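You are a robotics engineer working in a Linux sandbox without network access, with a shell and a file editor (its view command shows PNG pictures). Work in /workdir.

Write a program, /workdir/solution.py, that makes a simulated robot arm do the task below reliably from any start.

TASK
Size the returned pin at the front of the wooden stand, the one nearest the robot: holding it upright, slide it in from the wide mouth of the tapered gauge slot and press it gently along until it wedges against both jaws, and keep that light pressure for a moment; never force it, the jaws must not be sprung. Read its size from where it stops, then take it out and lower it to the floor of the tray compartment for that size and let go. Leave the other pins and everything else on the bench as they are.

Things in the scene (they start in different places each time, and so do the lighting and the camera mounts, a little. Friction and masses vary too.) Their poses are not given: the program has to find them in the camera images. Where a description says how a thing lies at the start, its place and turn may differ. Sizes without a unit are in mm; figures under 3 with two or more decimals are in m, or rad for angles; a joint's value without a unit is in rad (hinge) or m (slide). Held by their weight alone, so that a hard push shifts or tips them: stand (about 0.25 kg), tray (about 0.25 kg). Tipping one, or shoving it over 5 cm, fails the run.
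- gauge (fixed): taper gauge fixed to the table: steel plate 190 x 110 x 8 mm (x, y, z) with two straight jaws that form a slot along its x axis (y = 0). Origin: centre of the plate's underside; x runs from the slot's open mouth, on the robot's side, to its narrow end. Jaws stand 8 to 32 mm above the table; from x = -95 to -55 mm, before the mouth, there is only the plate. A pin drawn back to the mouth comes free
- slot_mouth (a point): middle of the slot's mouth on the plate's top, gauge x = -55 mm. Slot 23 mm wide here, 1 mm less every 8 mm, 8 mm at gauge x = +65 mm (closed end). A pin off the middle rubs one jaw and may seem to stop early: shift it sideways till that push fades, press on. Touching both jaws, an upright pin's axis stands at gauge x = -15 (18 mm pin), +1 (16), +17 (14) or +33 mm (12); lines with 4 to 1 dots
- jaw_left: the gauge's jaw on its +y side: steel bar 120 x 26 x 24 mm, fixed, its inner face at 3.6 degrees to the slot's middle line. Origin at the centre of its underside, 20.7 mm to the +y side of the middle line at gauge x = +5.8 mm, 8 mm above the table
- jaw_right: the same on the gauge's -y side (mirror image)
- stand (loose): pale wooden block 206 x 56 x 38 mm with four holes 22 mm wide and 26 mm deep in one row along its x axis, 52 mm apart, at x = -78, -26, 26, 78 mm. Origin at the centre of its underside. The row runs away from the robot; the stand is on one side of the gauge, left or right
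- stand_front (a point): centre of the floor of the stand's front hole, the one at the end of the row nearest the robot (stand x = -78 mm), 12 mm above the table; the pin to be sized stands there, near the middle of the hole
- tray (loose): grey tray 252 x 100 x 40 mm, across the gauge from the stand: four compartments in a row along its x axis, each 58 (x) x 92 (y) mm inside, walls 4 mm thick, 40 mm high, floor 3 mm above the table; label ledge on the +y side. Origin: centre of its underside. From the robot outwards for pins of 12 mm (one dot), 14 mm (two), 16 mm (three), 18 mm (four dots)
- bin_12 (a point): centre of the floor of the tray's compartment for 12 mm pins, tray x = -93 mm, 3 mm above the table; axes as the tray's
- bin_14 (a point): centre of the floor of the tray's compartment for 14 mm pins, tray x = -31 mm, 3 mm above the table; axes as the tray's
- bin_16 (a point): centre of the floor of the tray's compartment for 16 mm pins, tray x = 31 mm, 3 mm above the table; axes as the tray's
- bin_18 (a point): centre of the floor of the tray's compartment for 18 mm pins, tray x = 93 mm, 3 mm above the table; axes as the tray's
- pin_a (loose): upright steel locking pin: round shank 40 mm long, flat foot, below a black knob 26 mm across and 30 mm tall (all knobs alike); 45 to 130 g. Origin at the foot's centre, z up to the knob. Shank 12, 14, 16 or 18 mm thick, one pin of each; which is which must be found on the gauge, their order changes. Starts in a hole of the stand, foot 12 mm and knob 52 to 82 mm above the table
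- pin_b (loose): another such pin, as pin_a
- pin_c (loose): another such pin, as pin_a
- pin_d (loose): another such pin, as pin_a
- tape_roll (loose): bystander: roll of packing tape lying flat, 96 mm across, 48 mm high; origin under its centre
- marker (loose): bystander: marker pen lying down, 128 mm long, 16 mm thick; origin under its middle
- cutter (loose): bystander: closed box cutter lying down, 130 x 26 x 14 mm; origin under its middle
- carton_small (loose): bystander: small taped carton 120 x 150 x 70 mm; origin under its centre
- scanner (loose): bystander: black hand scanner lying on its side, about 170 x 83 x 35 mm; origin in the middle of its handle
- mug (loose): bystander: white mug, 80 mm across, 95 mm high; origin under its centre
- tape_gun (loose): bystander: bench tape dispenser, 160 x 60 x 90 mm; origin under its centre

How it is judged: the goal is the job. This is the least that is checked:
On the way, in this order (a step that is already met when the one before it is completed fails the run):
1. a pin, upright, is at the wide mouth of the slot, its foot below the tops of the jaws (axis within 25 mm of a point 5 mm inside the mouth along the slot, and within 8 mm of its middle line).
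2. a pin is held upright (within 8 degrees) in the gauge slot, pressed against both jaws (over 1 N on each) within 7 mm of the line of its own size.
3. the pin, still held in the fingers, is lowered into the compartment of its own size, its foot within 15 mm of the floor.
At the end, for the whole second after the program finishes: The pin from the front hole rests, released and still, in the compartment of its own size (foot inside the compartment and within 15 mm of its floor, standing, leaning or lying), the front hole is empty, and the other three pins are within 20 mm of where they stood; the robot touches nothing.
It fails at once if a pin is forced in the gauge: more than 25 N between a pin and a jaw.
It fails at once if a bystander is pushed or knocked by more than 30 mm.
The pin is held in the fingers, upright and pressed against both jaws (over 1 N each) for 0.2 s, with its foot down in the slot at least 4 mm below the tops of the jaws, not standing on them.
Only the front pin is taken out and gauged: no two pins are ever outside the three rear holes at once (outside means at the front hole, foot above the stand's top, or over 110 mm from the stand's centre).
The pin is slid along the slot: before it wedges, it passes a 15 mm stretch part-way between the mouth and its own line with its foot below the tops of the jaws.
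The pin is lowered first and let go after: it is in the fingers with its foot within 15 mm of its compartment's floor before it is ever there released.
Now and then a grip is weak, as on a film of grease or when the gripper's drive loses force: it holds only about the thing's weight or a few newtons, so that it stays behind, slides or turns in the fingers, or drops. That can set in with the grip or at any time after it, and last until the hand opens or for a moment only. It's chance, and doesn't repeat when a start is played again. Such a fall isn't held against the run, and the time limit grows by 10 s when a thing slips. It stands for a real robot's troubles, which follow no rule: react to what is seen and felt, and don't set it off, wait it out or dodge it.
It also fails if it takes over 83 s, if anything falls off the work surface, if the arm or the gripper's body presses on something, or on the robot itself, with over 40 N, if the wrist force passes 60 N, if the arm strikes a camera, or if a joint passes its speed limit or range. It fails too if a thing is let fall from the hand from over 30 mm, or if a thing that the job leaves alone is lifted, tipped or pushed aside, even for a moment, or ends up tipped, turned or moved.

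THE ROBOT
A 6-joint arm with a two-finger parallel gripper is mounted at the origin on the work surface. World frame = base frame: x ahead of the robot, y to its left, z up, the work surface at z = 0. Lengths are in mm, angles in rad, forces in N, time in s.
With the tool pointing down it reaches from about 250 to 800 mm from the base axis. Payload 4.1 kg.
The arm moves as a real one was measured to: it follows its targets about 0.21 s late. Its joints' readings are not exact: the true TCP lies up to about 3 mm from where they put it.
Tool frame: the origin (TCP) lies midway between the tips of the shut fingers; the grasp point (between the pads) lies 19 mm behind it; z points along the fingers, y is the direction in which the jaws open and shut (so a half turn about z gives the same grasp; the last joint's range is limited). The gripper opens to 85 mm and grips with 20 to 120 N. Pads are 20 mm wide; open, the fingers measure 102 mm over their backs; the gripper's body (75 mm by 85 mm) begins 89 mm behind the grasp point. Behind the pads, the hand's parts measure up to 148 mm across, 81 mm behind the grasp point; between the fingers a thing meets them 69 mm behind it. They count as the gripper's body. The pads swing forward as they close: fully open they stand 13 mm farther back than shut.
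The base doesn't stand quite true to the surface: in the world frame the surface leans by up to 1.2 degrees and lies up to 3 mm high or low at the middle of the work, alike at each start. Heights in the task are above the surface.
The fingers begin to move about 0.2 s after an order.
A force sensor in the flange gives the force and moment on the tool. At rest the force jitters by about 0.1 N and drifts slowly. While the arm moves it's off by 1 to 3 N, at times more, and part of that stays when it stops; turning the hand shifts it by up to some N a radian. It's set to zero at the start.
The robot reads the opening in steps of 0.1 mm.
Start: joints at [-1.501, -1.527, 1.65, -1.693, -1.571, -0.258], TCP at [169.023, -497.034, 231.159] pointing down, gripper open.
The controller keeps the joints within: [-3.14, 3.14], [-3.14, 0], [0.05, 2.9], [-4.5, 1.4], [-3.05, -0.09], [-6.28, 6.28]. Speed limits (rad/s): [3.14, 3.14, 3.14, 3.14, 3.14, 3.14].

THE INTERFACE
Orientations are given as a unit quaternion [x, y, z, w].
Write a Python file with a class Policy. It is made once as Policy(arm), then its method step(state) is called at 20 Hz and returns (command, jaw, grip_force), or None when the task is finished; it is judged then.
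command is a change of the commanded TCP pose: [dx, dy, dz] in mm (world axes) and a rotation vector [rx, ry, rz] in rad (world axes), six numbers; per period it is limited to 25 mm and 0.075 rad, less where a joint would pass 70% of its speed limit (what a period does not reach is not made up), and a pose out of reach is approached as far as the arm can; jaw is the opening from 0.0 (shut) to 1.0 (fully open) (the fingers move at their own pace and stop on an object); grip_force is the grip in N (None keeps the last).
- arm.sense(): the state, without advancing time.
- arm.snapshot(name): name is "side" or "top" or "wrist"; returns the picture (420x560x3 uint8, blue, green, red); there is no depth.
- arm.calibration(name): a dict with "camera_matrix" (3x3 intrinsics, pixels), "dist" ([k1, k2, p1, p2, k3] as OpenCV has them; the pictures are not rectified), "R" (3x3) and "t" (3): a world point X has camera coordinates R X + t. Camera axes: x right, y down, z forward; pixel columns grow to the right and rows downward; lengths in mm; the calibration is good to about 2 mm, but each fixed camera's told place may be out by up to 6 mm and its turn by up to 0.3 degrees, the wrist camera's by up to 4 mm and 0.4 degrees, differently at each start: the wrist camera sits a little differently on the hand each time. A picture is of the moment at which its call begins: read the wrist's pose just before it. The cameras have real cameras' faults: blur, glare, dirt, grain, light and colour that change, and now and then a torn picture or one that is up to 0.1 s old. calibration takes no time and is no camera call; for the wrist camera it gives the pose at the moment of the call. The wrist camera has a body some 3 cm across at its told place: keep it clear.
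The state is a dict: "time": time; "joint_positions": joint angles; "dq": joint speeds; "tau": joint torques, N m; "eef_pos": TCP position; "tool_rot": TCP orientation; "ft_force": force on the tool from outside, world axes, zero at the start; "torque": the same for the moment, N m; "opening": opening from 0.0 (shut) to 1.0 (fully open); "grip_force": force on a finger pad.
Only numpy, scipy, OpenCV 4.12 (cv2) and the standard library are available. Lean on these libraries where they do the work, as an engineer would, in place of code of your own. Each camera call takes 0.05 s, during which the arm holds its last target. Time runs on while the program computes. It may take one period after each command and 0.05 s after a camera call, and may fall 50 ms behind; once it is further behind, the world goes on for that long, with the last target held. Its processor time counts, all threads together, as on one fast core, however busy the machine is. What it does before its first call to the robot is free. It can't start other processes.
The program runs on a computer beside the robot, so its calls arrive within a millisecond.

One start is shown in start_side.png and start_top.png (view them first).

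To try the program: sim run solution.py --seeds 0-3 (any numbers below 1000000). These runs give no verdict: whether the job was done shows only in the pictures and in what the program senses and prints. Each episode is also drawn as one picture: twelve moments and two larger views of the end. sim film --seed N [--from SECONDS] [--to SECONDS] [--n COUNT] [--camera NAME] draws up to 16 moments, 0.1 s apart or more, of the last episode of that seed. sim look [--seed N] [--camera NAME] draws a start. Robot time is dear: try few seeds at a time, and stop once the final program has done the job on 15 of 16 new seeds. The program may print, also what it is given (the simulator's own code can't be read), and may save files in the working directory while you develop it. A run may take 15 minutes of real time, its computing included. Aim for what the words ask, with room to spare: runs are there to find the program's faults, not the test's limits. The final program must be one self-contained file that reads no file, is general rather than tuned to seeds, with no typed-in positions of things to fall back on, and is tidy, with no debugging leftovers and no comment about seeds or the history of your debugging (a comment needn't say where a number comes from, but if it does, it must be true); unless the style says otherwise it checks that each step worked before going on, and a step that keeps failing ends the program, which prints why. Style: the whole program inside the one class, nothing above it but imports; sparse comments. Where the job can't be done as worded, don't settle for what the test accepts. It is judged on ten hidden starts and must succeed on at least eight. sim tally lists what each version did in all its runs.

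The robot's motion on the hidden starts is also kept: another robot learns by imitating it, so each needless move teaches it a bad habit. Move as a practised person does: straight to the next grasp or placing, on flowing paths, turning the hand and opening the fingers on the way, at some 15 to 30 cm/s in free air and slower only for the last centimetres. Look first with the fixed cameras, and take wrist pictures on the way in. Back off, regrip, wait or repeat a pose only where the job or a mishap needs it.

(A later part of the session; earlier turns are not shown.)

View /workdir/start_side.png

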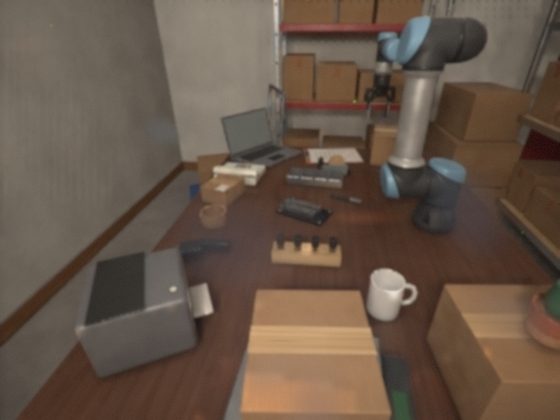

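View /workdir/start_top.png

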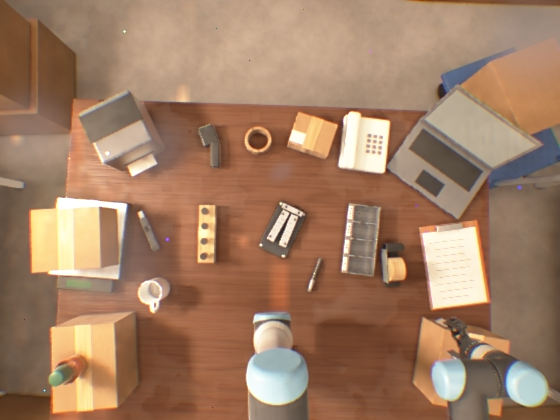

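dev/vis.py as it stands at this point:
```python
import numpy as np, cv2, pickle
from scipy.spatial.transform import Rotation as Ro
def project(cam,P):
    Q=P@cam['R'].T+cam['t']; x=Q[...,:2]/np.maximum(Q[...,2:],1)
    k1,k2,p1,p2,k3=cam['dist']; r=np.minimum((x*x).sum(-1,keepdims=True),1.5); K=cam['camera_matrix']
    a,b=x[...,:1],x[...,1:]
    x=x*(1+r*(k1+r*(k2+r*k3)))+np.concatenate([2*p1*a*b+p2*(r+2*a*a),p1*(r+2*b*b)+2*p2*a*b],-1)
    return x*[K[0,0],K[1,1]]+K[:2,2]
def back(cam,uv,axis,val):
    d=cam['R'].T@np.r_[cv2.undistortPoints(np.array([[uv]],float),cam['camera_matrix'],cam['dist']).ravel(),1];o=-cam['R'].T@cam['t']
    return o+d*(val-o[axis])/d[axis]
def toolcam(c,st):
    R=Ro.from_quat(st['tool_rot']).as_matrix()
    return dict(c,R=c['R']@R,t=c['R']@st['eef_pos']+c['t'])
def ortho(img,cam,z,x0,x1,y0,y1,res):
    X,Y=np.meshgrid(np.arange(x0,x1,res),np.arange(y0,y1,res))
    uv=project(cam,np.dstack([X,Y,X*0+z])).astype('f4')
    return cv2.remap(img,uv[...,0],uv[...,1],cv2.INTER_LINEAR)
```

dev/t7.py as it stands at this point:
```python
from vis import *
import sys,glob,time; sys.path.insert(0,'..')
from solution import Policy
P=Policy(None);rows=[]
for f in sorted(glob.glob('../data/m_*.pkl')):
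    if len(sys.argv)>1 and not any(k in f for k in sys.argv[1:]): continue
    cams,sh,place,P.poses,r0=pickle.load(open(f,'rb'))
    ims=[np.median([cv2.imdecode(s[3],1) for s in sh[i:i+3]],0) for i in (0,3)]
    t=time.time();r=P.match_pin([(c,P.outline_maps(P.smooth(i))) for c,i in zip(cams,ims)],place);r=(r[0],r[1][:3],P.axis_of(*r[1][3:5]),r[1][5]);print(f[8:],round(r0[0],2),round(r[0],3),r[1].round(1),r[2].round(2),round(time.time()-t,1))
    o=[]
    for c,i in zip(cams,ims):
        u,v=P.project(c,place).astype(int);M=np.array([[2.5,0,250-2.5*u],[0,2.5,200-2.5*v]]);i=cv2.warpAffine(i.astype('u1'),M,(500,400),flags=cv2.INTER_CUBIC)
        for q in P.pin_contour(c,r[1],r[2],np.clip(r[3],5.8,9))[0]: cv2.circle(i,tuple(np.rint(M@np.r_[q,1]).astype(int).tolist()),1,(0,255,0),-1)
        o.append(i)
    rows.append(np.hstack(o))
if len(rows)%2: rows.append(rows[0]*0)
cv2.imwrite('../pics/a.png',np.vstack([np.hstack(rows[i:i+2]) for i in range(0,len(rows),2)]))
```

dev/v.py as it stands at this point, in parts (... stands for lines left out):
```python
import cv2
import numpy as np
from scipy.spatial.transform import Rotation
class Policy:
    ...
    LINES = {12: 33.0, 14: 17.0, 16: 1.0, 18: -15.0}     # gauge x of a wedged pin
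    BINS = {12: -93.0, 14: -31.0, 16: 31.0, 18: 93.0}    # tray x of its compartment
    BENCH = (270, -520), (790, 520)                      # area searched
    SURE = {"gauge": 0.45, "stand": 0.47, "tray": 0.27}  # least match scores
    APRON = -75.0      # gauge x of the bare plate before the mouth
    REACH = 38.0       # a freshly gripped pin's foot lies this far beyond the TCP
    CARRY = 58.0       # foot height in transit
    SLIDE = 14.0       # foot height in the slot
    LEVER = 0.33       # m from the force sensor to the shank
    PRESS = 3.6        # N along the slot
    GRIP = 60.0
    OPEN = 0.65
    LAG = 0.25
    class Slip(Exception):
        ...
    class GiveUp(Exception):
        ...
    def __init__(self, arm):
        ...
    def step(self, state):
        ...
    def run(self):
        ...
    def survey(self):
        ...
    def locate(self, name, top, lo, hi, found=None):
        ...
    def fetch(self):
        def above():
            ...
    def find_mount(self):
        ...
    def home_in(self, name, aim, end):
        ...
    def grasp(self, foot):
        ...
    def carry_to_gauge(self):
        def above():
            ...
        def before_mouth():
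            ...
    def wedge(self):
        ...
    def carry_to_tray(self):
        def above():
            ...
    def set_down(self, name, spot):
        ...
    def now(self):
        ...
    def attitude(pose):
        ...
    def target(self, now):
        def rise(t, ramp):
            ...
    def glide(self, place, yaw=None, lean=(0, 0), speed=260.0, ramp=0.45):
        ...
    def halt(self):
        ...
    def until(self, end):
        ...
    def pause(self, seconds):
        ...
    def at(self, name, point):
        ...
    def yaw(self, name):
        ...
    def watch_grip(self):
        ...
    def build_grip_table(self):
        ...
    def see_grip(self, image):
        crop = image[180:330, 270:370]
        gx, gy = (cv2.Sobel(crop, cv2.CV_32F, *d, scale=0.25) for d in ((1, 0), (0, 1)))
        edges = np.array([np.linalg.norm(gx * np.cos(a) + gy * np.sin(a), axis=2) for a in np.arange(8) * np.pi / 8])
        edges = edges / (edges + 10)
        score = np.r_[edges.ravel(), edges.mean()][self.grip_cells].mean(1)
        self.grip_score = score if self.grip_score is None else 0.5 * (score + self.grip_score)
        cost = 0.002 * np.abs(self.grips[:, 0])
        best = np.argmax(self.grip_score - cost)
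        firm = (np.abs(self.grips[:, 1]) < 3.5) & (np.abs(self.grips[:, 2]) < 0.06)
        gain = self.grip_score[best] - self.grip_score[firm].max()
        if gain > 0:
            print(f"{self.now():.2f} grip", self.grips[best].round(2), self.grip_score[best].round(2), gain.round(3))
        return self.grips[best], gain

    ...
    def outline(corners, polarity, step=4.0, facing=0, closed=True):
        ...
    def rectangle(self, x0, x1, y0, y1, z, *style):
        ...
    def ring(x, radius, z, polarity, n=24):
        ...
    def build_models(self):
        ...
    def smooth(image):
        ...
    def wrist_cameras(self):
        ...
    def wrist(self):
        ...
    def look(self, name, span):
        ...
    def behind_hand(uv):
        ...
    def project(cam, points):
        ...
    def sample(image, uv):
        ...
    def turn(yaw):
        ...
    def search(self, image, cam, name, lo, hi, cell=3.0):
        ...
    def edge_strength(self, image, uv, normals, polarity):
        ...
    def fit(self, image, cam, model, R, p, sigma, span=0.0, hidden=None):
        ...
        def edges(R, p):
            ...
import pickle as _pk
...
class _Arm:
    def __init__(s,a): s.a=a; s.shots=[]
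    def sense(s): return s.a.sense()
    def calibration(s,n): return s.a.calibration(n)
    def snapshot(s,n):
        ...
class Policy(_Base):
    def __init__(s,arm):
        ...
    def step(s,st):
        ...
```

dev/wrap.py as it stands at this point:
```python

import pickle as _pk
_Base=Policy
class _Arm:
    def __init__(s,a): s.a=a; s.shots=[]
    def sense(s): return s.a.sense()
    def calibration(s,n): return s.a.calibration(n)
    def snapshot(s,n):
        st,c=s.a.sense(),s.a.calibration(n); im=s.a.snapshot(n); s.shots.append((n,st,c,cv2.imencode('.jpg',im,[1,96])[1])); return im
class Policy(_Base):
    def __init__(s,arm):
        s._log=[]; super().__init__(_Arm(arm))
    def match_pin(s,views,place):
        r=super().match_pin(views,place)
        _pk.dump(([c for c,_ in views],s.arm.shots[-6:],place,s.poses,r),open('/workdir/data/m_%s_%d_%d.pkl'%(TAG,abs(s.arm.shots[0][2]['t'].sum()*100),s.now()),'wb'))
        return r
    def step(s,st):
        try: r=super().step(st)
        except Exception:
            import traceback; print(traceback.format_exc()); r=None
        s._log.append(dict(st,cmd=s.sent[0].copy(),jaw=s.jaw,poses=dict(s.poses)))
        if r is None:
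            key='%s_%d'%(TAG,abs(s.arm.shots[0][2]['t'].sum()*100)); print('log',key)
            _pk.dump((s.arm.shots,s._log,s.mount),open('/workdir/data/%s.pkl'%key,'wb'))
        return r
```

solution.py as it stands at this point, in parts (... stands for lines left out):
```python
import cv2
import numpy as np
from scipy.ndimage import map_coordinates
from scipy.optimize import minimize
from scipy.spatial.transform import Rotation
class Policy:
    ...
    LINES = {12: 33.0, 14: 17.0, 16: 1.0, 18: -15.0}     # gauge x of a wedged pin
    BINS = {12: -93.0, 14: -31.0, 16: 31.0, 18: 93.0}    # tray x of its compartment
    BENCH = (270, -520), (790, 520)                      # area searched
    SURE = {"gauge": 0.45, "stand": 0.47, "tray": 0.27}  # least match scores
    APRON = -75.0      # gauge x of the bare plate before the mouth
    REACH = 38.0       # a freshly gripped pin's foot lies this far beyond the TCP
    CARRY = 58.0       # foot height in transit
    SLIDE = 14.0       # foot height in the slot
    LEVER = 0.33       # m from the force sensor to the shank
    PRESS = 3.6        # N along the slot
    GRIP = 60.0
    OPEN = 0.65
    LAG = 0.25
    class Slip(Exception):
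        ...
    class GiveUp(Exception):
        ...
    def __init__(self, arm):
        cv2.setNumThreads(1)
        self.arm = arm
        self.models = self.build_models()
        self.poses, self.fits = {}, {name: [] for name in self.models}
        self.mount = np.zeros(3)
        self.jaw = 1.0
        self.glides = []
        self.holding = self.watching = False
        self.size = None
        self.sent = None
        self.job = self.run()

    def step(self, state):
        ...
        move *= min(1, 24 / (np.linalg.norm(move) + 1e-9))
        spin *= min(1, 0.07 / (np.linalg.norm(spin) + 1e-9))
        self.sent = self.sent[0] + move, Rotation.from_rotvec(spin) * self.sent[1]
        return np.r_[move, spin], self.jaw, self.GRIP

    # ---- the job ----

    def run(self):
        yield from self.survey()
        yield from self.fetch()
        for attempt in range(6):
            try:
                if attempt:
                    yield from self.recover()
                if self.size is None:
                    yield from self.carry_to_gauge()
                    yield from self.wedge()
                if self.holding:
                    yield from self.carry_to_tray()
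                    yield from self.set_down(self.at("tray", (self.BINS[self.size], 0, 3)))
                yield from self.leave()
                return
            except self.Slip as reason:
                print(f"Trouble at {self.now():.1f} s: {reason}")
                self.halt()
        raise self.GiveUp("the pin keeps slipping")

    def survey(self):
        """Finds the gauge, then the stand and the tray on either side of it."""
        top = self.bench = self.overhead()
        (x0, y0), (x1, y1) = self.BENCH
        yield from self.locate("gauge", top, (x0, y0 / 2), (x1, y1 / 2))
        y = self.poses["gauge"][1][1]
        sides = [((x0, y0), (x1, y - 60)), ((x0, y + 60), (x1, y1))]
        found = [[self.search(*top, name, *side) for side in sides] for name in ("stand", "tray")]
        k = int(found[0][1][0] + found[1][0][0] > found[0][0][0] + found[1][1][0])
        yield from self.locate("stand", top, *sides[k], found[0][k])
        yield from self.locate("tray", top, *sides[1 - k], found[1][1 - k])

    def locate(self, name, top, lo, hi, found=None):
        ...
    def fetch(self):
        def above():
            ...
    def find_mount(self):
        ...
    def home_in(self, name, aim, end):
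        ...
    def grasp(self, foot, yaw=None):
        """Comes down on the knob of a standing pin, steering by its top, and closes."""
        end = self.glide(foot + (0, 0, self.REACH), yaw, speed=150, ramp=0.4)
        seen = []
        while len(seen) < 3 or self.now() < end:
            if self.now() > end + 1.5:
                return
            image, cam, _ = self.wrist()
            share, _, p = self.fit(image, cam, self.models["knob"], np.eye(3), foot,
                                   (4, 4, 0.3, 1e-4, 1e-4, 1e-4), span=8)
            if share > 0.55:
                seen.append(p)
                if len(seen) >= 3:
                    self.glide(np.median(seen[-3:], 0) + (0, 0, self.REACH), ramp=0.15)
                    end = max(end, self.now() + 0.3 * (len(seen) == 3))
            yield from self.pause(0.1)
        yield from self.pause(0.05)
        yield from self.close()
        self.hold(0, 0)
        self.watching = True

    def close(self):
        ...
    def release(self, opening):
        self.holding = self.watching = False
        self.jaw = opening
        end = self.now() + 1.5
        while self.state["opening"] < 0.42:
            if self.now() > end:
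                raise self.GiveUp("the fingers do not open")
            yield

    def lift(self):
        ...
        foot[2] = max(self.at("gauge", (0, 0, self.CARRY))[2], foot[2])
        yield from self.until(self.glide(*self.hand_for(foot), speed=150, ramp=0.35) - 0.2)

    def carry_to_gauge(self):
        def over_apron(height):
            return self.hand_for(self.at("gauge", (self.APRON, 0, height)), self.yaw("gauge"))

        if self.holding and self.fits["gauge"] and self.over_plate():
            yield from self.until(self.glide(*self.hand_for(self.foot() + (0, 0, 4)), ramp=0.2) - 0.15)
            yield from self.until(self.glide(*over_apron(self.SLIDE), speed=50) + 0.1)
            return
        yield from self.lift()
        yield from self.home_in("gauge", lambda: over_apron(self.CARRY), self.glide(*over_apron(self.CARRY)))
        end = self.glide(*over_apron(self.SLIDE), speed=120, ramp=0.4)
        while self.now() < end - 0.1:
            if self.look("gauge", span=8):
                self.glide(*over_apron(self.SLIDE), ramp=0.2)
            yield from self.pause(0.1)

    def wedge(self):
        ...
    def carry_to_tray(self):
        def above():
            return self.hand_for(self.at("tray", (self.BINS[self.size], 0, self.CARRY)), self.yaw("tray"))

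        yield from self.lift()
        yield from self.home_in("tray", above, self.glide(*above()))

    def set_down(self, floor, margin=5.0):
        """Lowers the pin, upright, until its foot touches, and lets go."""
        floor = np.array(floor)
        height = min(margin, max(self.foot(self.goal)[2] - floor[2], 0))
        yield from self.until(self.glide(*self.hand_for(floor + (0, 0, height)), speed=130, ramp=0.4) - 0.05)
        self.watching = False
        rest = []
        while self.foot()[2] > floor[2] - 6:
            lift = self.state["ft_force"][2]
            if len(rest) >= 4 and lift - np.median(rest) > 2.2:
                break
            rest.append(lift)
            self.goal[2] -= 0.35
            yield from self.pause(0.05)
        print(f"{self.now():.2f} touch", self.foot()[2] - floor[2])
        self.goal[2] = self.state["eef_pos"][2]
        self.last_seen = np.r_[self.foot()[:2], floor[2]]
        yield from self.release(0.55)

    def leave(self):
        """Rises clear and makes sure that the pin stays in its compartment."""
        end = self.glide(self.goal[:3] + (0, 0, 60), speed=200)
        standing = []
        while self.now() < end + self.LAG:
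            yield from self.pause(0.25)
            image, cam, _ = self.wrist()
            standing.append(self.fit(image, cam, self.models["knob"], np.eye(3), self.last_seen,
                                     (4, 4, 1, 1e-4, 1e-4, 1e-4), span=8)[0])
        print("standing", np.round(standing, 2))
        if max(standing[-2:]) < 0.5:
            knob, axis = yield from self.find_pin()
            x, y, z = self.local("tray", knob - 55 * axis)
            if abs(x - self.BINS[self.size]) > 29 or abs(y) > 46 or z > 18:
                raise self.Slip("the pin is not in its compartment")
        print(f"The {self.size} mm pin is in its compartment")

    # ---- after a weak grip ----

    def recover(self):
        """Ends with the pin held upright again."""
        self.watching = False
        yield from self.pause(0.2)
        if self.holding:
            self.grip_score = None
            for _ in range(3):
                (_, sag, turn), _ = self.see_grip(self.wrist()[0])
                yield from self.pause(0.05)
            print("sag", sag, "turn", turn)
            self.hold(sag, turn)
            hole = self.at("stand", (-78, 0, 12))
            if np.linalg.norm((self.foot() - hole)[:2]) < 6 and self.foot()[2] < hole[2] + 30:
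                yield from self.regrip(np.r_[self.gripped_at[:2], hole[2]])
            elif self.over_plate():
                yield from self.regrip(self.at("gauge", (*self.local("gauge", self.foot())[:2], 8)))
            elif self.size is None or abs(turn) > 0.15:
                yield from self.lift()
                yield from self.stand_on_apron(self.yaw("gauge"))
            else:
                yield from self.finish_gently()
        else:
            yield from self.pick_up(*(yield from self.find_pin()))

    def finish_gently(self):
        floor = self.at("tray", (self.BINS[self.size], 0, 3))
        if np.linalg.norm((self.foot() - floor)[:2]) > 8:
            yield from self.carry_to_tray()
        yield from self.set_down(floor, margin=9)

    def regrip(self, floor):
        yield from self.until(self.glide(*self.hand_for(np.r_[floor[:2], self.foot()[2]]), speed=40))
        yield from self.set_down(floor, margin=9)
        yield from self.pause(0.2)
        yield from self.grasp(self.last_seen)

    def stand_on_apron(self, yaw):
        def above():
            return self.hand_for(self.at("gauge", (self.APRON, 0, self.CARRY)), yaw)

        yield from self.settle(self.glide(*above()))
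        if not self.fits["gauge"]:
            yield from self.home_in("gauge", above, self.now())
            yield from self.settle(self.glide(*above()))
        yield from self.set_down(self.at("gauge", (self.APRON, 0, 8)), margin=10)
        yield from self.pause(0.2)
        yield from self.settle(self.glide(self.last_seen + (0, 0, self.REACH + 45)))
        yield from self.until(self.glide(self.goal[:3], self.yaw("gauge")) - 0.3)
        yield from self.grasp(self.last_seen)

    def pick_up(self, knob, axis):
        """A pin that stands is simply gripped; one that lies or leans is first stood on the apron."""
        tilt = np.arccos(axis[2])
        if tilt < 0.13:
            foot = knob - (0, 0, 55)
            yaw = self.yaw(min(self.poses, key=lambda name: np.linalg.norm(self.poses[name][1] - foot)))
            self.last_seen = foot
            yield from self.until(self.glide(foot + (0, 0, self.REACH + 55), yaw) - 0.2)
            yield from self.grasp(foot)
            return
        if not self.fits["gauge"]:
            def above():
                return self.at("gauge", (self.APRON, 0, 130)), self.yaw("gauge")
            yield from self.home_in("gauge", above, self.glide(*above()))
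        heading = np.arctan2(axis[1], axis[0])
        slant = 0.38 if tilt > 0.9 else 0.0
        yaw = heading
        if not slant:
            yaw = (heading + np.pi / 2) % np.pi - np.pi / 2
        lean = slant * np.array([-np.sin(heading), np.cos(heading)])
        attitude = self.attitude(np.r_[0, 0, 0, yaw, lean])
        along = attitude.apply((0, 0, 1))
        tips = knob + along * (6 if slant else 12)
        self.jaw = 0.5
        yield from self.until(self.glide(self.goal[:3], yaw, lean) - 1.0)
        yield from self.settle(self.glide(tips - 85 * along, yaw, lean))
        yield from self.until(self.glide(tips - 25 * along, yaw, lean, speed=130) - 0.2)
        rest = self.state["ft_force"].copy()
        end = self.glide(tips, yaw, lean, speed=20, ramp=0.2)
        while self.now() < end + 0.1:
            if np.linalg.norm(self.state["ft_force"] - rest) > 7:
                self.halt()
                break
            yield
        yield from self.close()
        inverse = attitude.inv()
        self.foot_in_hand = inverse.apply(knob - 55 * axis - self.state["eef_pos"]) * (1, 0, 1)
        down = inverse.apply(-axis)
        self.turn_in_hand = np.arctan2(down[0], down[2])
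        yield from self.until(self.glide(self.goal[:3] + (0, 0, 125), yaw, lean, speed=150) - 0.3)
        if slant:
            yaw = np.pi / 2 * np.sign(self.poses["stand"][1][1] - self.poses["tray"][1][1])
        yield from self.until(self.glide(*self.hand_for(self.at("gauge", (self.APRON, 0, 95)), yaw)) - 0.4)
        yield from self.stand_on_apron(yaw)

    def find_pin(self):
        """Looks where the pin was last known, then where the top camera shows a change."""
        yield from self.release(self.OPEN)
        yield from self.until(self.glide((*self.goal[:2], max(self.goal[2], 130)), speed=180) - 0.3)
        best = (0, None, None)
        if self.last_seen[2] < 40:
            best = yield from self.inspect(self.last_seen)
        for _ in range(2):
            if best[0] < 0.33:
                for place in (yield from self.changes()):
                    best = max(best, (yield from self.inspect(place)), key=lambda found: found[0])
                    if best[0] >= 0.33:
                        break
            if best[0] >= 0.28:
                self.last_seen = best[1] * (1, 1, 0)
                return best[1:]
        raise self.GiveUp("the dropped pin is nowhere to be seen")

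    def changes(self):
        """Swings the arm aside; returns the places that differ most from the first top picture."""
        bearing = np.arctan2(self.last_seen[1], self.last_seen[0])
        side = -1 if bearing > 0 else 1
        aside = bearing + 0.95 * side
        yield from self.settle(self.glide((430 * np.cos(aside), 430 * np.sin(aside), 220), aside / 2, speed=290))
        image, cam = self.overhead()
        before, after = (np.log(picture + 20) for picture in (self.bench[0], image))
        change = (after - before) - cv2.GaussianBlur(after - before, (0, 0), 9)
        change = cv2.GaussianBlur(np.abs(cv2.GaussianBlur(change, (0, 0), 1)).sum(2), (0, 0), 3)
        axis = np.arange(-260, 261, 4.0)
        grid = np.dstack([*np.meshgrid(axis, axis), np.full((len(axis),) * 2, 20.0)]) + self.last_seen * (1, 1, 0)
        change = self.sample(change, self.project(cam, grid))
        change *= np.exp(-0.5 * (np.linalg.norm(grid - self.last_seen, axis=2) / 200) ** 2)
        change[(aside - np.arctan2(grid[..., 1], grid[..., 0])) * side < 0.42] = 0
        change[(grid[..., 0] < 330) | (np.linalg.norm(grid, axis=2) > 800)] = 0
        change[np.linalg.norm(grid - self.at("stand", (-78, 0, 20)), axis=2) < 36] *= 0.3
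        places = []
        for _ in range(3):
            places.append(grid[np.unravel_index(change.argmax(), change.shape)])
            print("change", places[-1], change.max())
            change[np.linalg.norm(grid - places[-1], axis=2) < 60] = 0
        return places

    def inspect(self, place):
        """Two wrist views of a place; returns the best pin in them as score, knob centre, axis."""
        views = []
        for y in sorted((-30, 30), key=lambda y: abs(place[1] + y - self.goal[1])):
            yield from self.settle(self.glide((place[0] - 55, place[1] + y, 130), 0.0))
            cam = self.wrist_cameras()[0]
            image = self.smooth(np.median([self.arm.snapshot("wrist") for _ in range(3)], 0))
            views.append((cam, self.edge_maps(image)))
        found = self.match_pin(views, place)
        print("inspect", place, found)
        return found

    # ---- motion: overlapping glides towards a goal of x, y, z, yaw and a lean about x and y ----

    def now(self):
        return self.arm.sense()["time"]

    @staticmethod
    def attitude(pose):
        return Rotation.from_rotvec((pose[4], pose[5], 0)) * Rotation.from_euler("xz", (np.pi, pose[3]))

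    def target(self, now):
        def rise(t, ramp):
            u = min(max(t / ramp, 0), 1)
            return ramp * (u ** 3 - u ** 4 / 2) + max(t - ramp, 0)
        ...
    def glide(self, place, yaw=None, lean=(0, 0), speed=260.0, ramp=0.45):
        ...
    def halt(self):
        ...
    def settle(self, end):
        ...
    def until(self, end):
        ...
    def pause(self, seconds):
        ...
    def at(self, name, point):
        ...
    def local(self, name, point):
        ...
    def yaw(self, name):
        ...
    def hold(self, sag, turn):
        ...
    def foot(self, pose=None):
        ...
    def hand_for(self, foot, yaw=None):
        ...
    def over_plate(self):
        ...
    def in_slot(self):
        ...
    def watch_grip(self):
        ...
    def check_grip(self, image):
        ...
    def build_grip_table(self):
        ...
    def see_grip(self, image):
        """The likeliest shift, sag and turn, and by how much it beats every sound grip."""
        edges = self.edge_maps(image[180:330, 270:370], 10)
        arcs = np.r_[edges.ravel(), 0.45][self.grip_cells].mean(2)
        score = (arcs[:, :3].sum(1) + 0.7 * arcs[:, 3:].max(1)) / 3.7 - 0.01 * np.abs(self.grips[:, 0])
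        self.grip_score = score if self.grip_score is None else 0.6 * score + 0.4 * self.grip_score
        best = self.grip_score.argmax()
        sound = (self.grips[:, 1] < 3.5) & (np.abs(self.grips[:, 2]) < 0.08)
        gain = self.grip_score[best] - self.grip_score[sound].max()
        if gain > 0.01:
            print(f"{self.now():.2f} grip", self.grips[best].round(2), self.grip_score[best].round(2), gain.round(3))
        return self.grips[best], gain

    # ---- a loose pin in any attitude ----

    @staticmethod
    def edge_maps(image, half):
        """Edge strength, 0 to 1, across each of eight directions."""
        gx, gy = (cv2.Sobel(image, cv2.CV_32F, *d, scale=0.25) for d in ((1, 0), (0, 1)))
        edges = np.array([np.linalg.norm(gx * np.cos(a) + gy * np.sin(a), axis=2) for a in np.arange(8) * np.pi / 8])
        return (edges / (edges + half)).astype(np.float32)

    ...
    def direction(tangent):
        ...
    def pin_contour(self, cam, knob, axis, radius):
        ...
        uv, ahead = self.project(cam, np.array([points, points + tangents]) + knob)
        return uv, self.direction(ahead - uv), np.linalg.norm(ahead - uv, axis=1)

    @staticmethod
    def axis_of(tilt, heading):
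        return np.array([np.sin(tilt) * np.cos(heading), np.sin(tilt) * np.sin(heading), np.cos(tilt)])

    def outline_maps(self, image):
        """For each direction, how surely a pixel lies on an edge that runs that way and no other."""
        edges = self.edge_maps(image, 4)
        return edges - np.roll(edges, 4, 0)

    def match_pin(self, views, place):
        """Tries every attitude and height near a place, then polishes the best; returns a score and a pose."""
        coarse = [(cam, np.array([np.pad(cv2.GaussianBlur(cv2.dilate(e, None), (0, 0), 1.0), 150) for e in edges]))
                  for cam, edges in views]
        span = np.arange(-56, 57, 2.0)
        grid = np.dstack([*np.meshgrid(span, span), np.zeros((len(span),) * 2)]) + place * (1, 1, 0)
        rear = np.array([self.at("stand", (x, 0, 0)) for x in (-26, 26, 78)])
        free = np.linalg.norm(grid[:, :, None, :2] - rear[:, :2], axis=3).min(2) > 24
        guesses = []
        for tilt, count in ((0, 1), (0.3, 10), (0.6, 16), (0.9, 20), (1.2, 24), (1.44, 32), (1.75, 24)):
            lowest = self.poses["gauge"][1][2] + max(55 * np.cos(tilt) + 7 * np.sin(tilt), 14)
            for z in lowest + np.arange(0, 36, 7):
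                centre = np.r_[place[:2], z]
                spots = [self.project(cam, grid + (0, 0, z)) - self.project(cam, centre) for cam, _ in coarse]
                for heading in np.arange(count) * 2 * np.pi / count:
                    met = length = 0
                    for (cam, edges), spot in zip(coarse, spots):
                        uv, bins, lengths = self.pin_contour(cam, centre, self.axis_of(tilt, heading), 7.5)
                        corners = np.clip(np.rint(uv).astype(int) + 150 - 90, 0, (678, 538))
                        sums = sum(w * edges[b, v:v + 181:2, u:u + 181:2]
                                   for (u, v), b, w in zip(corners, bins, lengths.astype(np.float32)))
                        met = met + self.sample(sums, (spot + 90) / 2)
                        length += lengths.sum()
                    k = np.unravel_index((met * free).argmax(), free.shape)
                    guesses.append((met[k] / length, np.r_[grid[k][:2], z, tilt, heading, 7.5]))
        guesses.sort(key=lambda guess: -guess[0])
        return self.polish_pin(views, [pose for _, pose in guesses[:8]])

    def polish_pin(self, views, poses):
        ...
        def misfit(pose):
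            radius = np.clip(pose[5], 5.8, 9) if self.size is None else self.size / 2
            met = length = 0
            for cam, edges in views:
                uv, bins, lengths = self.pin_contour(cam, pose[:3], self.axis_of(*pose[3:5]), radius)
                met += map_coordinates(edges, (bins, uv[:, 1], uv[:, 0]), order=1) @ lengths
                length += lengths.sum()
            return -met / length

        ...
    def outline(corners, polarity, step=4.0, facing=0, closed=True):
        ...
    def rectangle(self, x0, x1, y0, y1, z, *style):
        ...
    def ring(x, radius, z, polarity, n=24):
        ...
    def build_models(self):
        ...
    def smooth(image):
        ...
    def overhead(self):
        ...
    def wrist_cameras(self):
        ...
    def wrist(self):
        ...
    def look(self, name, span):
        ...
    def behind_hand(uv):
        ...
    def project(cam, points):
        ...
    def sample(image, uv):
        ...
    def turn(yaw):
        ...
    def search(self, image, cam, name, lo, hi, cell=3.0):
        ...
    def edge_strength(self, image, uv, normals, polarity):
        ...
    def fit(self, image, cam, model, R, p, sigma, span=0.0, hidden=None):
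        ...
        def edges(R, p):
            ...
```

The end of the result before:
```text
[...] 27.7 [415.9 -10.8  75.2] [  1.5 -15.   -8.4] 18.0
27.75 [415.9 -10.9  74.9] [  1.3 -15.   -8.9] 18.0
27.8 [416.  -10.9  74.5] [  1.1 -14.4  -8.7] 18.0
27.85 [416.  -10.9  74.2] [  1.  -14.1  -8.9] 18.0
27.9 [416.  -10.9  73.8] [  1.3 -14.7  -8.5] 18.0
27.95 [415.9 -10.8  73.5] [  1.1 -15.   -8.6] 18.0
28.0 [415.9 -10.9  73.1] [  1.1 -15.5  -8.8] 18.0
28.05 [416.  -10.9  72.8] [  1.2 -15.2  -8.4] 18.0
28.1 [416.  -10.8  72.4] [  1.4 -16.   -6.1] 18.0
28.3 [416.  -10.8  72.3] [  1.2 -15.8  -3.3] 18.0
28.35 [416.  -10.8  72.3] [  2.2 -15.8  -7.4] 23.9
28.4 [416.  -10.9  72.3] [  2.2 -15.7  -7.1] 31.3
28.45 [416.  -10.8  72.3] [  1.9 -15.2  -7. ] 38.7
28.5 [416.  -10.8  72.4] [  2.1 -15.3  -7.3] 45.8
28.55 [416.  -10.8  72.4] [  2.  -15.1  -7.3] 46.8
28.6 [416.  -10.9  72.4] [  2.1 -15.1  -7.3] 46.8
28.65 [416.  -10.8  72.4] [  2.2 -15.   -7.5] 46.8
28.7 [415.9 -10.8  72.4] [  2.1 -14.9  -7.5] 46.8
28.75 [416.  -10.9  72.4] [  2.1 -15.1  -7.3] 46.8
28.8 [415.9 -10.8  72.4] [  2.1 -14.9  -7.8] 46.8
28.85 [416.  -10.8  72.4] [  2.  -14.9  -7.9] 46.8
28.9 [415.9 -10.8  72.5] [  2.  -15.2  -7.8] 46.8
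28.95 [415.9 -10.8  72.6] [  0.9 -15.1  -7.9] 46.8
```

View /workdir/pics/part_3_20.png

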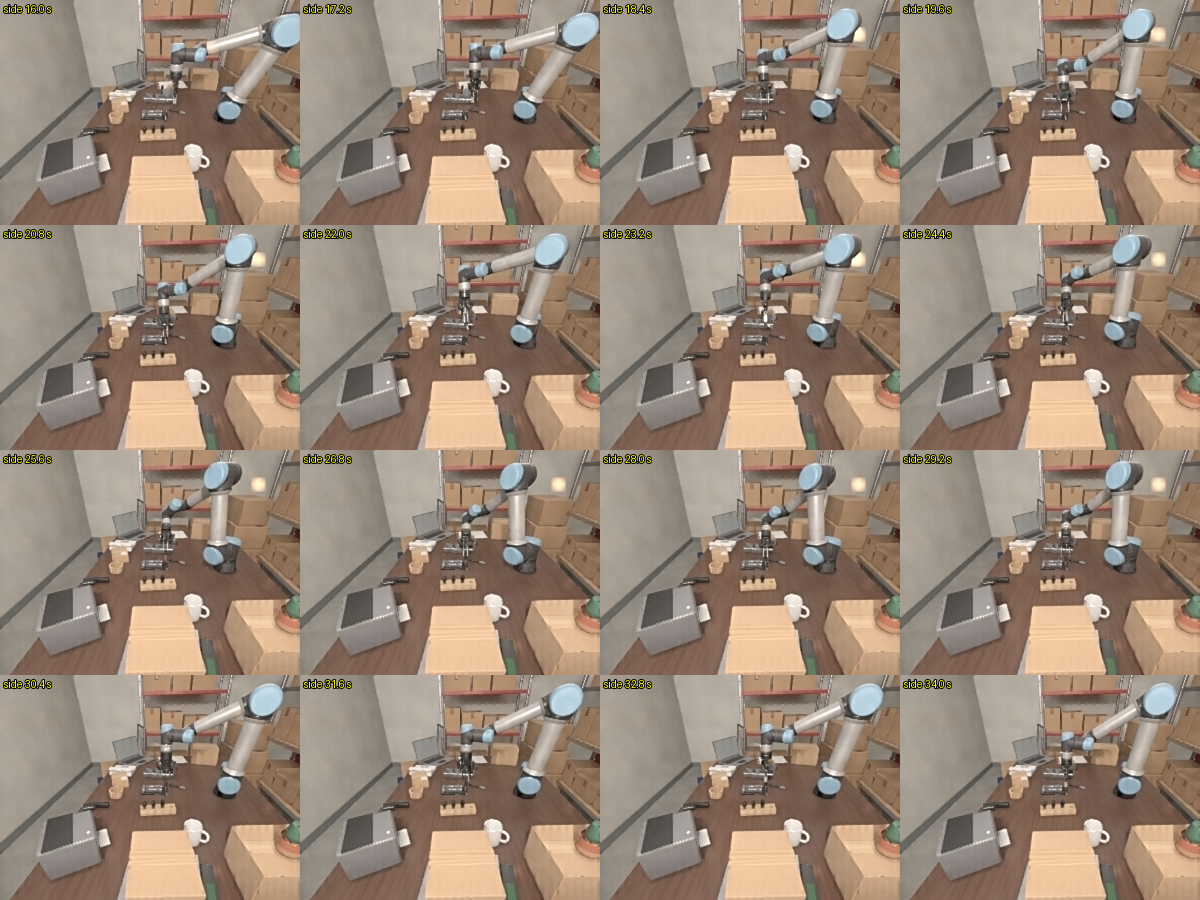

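```bash
cd /workdir/dev; cat > t8.py <<'E'
from vis import *
import sys,glob,time; sys.path.insert(0,'..')
from solution import Policy
from multiprocessing import Pool
def maps(P,im,v):
    half,bg,pur,sg=v
    e=P.edge_maps(cv2.GaussianBlur(im,(0,0),sg) if sg else im,half); e=e-pur*np.roll(e,4,0)
    return np.array([k-bg*cv2.blur(k,(21,21)) for k in e])
def job(a):
    v,f=a;P=Policy(None)
    cams,sh,place,P.poses,r0=pickle.load(open(f,'rb'))
    ims=[np.median([cv2.imdecode(s[3],1) for s in sh[i:i+3]],0) for i in (0,3)]
    r=P.match_pin([(c,maps(P,P.smooth(i),v)) for c,i in zip(cams,ims)],place)
    return '%.2f(%d,z%d,%.2f)'%(r[0],np.linalg.norm(r[1][:2]-r0[1][:2]),r[1][2],np.cos(r[1][3]))
fs=sorted(glob.glob('../data/m_*.pkl'))
with Pool(4) as p:
  for v in [(4,1,1,0),(10,1,1,0),(10,1,.5,0),(20,1,1,0),(8,1,1,1),(16,1,.5,1)]:
    print(v,*p.map(job,[(v,f) for f in fs]))
E
python3 t8.py
```

```text
(4, 1, 1, 0) 0.22(73,z10,-0.02) 0.24(50,z13,0.05) 0.21(79,z14,-0.20) 0.16(39,z16,0.14) 0.22(40,z17,0.03) 0.21(88,z29,0.00) 0.18(14,z17,0.14)
(10, 1, 1, 0) 0.20(39,z21,0.01) 0.19(0,z15,0.17) 0.22(79,z13,0.19) 0.18(75,z20,-0.09) 0.21(7,z19,-0.03) 0.24(87,z30,-0.00) 0.20(1,z27,0.06)
(10, 1, 0.5, 0) 0.22(40,z40,0.04) 0.19(5,z14,0.19) 0.19(12,z41,0.18) 0.17(75,z20,-0.08) 0.20(7,z23,0.06) 0.23(85,z38,0.01) 0.21(0,z27,0.10)
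(20, 1, 1, 0) 0.26(37,z35,-0.04) 0.17(0,z16,0.17) 0.18(8,z52,0.99) 0.16(33,z13,-0.29) 0.22(7,z20,-0.03) 0.26(85,z37,-0.03) 0.22(0,z27,0.10)
(8, 1, 1, 1) 0.23(38,z38,0.00) 0.18(2,z17,0.10) 0.23(8,z52,0.99) 0.17(44,z16,0.03) 0.22(61,z17,0.04) 0.23(86,z37,-0.00) 0.17(69,z27,-0.08)
(16, 1, 0.5, 1) 0.23(40,z37,0.04) 0.15(44,z29,-0.09) 0.23(8,z52,0.99) 0.15(3,z83,0.98) 0.18(39,z39,-0.04) 0.23(86,z36,-0.01) 0.21(63,z38,-0.04)
```

```bash
cd /workdir; python3 - <<'E'
s=open('solution.py').read()
def between(a,b,new):
    global s
    i=s.index(a);j=s.index(b,i);s=s[:i]+new+s[j:]
def rep(a,b):
    global s
    assert a in s,a
    s=s.replace(a,b)
between("    def outline_maps(self","    def match_pin(self",'''    def pin_cues(self, image):
        """Edges that stand out from their surroundings, and how grey (unlike wood) each spot is."""
        edges = self.edge_maps(image)
        colour = cv2.blur(image, (9, 9))
        warmth = (colour[..., 2] - colour[..., 0]) / (colour.max(2) + 1)
        return edges - 0.6 * edges.min(0) - 0.4 * cv2.blur(edges.mean(0), (15, 15)), np.clip(1.3 - 2.5 * warmth, 0.4, 1)

''')
rep("def edge_maps(image, half):","def edge_maps(image):")
rep("edges / (edges + half)","edges / (edges + 10)")
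rep("270:370], 10)","270:370])")
rep('''(0, 0), 1.0), 150) for e in edges]))
                  for cam, edges in views]''','''(0, 0), 1.2), 150) for e in edges]))
                  for cam, edges, _ in views]''')
rep('''                spots = [self.project(cam, grid + (0, 0, z)) - self.project(cam, centre) for cam, _ in coarse]
''','''                spots = [self.project(cam, grid + (0, 0, z)) for cam, _ in coarse]
                likely = free * np.mean([self.sample(view[2], spot) for view, spot in zip(views, spots)], 0)
                spots = [spot - self.project(cam, centre) for (cam, _), spot in zip(coarse, spots)]
''')
rep("k = np.unravel_index((met * free).argmax(), free.shape)","met = met * likely\n                    k = np.unravel_index(met.argmax(), met.shape)")
rep("            for cam, edges in views:\n","            for cam, edges, grey in views:\n")
rep("                met += map_coordinates(edges, (bins, uv[:, 1], uv[:, 0]), order=1) @ lengths\n","""                likely = self.sample(grey, self.project(cam, pose[None, None, :3])).item()
                met += likely * map_coordinates(edges, (bins, uv[:, 1], uv[:, 0]), order=1) @ lengths
""")
rep('''            return -met / length
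''','''            lying = pose[2] - self.poses["gauge"][1][2] < 32
            return -met / length + 0.8 * lying * (pose[3] - 1.45) ** 2
''')

# flow
between("    def run(self):","    def survey(self):",'''    def run(self):
        yield from self.survey()
        yield from self.fetch()
        for attempt in range(7):
            try:
                if attempt:
                    yield from self.recover()
                if not self.placed:
                    if self.size is None:
                        yield from self.carry_to_gauge()
                        yield from self.wedge()
                    yield from self.carry_to_tray()
                    yield from self.place(margin=5)
                yield from self.leave()
                return
            except self.Slip as reason:
                print(f"Trouble at {self.now():.1f} s: {reason}")
                self.halt()
        raise self.GiveUp("the pin keeps slipping")

''')
rep("self.holding = self.watching = False\n        self.size = None\n","self.holding = self.watching = self.placed = False\n        self.size = self.fallen = None\n")
between("    def set_down(self","        floor = np.array(floor)",'''    def place(self, margin):
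        yield from self.set_down(self.at("tray", (self.BINS[self.size], 0, 3)), margin)
        self.placed = True

    def set_down(self, floor, margin):
        """Lowers the pin, upright, until its foot touches, and lets go."""
''')
rep("        floor = np.array(floor)\n","")
between("    def leave(self):","    # ---- after a weak grip",'''    def leave(self):
        """Rises clear and makes sure that the pin stays in its compartment."""
        if not (yield from self.rise_and_see()):
            self.fallen = yield from self.find_pin()
            pose = self.fallen[1]
            x, y, z = self.local("tray", pose[:3] - 55 * self.axis_of(*pose[3:5]))
            if abs(x - self.BINS[self.size]) > 29 or abs(y) > 46 or z > 20:
                self.placed = False
                raise self.Slip("the pin is not in its compartment")
        print(f"The {self.size} mm pin is in its compartment")

    def rise_and_see(self):
        """Lifts the open hand; tells whether the pin is seen standing where it was last known."""
        end = self.glide((*self.goal[:2], max(self.goal[2], self.last_seen[2] + 100)), speed=200)
        matches = []
        while self.now() < end or len(matches) < 4:
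            yield from self.pause(0.15)
            image, cam, _ = self.wrist()
            matches.append(self.see_knob(image, cam, self.last_seen)[0])
        print("standing", np.round(matches, 2))
        return sorted(matches)[-2] > 0.55

''')
rep('''            share, _, p = self.fit(image, cam, self.models["knob"], np.eye(3), foot,
                                   (4, 4, 0.3, 1e-4, 1e-4, 1e-4), span=8)
''','''            share, p = self.see_knob(image, cam, foot)
''')
rep('''    @staticmethod
    def behind_hand''','''    def see_knob(self, image, cam, foot):
        """Fits the top of a pin that stands near there; returns the share of its rim met and its foot."""
        share, _, p = self.fit(image, cam, self.models["knob"], np.eye(3), foot, (4, 4, 0.3, 1e-4, 1e-4, 1e-4), span=8)
        return share, p

    @staticmethod
    def behind_hand''')
between('''            else:
                yield from self.finish_gently()''',"    def regrip(self",'''            else:
                if np.linalg.norm(self.local("tray", self.foot())[:2] - (self.BINS[self.size], 0)) > 8:
                    yield from self.carry_to_tray()
                yield from self.place(margin=9)
            return
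        yield from self.release(self.OPEN)
        if self.fallen is None:
            self.last_seen = self.floor_under(self.last_seen)
            if (yield from self.rise_and_see()):
                yield from self.grasp(self.last_seen)
                return
            self.fallen = yield from self.find_pin()
        (views, pose), self.fallen = self.fallen, None
        yield from self.pick_up(views, pose)

    def floor_under(self, point):
        for name, middle, (length, width), height in (("stand", -78, (9, 9), 12), ("gauge", 0, (95, 55), 8),
                                                      ("tray", 0, (126, 50), 3)):
            x, y, _ = self.local(name, point)
            if abs(x - middle) < length and abs(y) < width:
                return self.at(name, (x, y, height))
        return np.r_[point[:2], self.poses["gauge"][1][2]]

''')
between("    def pick_up(self","    def changes(self):",'''    def pick_up(self, views, pose):
        """A pin that stands is simply gripped; one that lies or leans is first stood on the apron."""
        if abs(pose[3]) < 0.13:
            foot = self.last_seen = pose[:3] - (0, 0, 55)
            yaw = self.yaw(min(self.poses, key=lambda name: np.linalg.norm(self.poses[name][1] - foot)))
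            yield from self.until(self.glide(foot + (0, 0, self.REACH + 55), yaw) - 0.2)
            yield from self.grasp(foot)
            return

        def approach(pose, distance):
            axis = self.axis_of(*pose[3:5])
            heading = np.arctan2(axis[1], axis[0])
            lean = slant * np.array([-np.sin(heading), np.cos(heading)])
            period = 2 * np.pi if slant else np.pi
            yaw = self.goal[3] + (heading - self.goal[3] + period / 2) % period - period / 2
            along = self.attitude(np.r_[0, 0, 0, yaw, lean]).apply((0, 0, 1))
            return pose[:3] + along * ((6 if slant else 12) - distance), yaw, lean

        slant = 0.38 * (abs(pose[3]) > 0.9)
        self.jaw = 0.6
        yield from self.until(self.glide(self.goal[:3], *approach(pose, 0)[1:]) - 1.5)
        yield from self.settle(self.glide(*approach(pose, 85)))
        self.jaw = 0.41
        pose = self.polish_pin(views + [self.steady_view()], [pose, pose + (0, 0, 4, 0, 0, 0), pose - (0, 0, 4, 0, 0, 0)])[1]
        print("polished", pose)
        yield from self.until(self.glide(*approach(pose, 26), speed=130))
        rest = self.state["ft_force"].copy()
        end = self.glide(*approach(pose, 0), speed=14, ramp=0.2)
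        while self.now() < end + 0.1:
            if np.linalg.norm(self.state["ft_force"] - rest) > 5:
                self.halt()
                self.goal[:3] = self.state["eef_pos"] + (0, 0, 1.5)
                break
            yield
        yield from self.close()
        inverse, axis = self.attitude(self.goal).inv(), self.axis_of(*pose[3:5])
        self.foot_in_hand = inverse.apply(pose[:3] - 55 * axis - self.state["eef_pos"]) * (1, 0, 1)
        self.turn_in_hand = np.arctan2(*inverse.apply(-axis)[::2])
        yield from self.until(self.glide(self.goal[:3] + (0, 0, 125), None, self.goal[4:], speed=150) - 0.4)
        yaw = self.yaw("gauge")
        if slant:
            yaw = np.pi / 2 * np.sign(self.poses["stand"][1][1] - self.poses["tray"][1][1])
        yield from self.until(self.glide(*self.hand_for(self.at("gauge", (self.APRON, 0, 95)), yaw)) - 0.4)
        yield from self.stand_on_apron(yaw)

    def find_pin(self):
        """Inspects the places where the top camera shows a change; returns the views and the pin's pose."""
        best = (0, None, None)
        for _ in range(2):
            for place in (yield from self.changes()):
                best = max(best, (yield from self.inspect(place)), key=lambda found: found[0])
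                if best[0] > 0.27:
                    break
            if best[0] > 0.22:
                self.last_seen = best[2][:3] * (1, 1, 0)
                return best[1:]
        raise self.GiveUp("the dropped pin is nowhere to be seen")

''')
between("    def inspect(self","    # ---- motion",'''    def inspect(self, place):
        views = []
        for x, y in sorted(((-30, -45), (-65, 45)), key=lambda side: abs(place[1] + side[1] - self.goal[1])):
            yield from self.settle(self.glide((place[0] + x, place[1] + y, 130), 0.0))
            views.append(self.steady_view())
        score, pose = self.match_pin(views, place)
        print("inspect", place, score, pose)
        return score, views, pose

    def steady_view(self):
        cam = self.wrist_cameras()[0]
        return cam, *self.pin_cues(self.smooth(np.median([self.arm.snapshot("wrist") for _ in range(3)], 0)))

''')
rep('''        yield from self.settle(self.glide(*above()))
        if not self.fits["gauge"]:
            yield from self.home_in("gauge", above, self.now())
            yield from self.settle(self.glide(*above()))
''','''        end = self.glide(*above())
        if not self.fits["gauge"]:
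            yield from self.home_in("gauge", above, end)
        yield from self.settle(max(end, self.now()))
''')
rep('''            if best[0] > 0.22:
''','''            if best[0] > 0.22:
                if not self.fits["gauge"]:
                    yield from self.home_in("gauge", over_gauge, self.glide(*over_gauge()))
''')
rep('''        best = (0, None, None)
        for _''','''        def over_gauge():
            return self.at("gauge", (self.APRON, 0, 130)), 0.0

        best = (0, None, None)
        for _''')
rep('''        yield from self.settle(self.glide(self.last_seen + (0, 0, self.REACH + 45)))
        yield from self.until(self.glide(self.goal[:3], self.yaw("gauge")) - 0.3)
        yield from self.grasp(self.last_seen)''','''        if abs(self.turn_in_hand) > 0.6:
            yield from self.settle(self.glide(self.last_seen + (0, 0, self.REACH + 45)) - 0.2)
            yield from self.until(self.glide(self.goal[:3], self.yaw("gauge")) - 0.4)
        yield from self.grasp(self.last_seen)''')
rep('''        if self.holding and self.fits["gauge"] and self.over_plate():''','''        if self.holding and self.fits["gauge"] and self.over_plate():''')
open('solution.py','w').write(s)
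E
cd dev; sed -i 's/(c,P.outline_maps(P.smooth(i)))/(c,*P.pin_cues(P.smooth(i)))/' t7.py; sed -i 's/for c,_ in views/for c,*_ in views/' wrap.py; python3 t7.py
cat > t9.py <<'E'
from vis import *
import sys,glob,time; sys.path.insert(0,'..')
from solution import Policy
P=Policy(None)
for f in sys.argv[1:]:
    sh,log,m=pickle.load(open(f,'rb'));l=[l for l in log if l['grip_force']>30][-1];foot=l['eef_pos']-(0,0,38);o=[]
    for s in sh[-4:]:
        c=dict(s[2]);c['t']=c['t']+c['R']@Ro.from_quat(s[1]['tool_rot']).apply(m);im=P.smooth(cv2.imdecode(s[3],1) if s[3].ndim<3 else s[3])
        o.append([round(P.see_knob(im,c,foot+d)[0],2) for d in ((0,0,0),(62,0,0),(0,30,0),(25,-25,0))])
    print(f,o)
E
python3 t9.py ../data/[efg]_*
```

```text
m_e_176904_16.pkl 0.34 0.333 [414.7  12.2  22. ] [ 0.2  -0.96  0.19] 1.8
m_f_176987_16.pkl 0.31 0.31 [415.3 202.6  15.7] [ 0.13 -0.98  0.15] 1.9
m_f_176987_20.pkl 0.29 0.314 [415.5 202.1  14.5] [ 0.15 -0.97  0.17] 1.9
m_f_176987_25.pkl 0.28 0.278 [421.4 244.7  13.5] [0.18 0.98 0.09] 1.8
m_g_177767_22.pkl 0.34 0.365 [574.2 240.7  21.9] [0.3  0.95 0.09] 1.7
m_g_177767_49.pkl 0.36 0.351 [471.2 141.4  28.2] [-0.2   0.97  0.12] 1.6
m_g_177767_55.pkl 0.34 0.344 [470.5 141.   26.3] [-0.24  0.96  0.12] 1.7
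../data/e_176904.pkl [[0.7, 0.28, 0.42, 0.3], [0.5, 0.28, 0.5, 0.33], [0.45, 0.33, 0.33, 0.35], [0.45, 0.3, 0.35, 0.35]]
../data/f_176987.pkl [[0.65, 0.12, 0.4, 0.3], [0.4, 0.15, 0.3, 0.28], [0.38, 0.15, 0.33, 0.42], [0.5, 0.07, 0.33, 0.35]]
../data/g_177767.pkl [[0.6, 0.23, 0.53, 0.4], [0.75, 0.17, 0.38, 0.35], [0.95, 0.2, 0.4, 0.38], [0.93, 0.23, 0.35, 0.4]]
```

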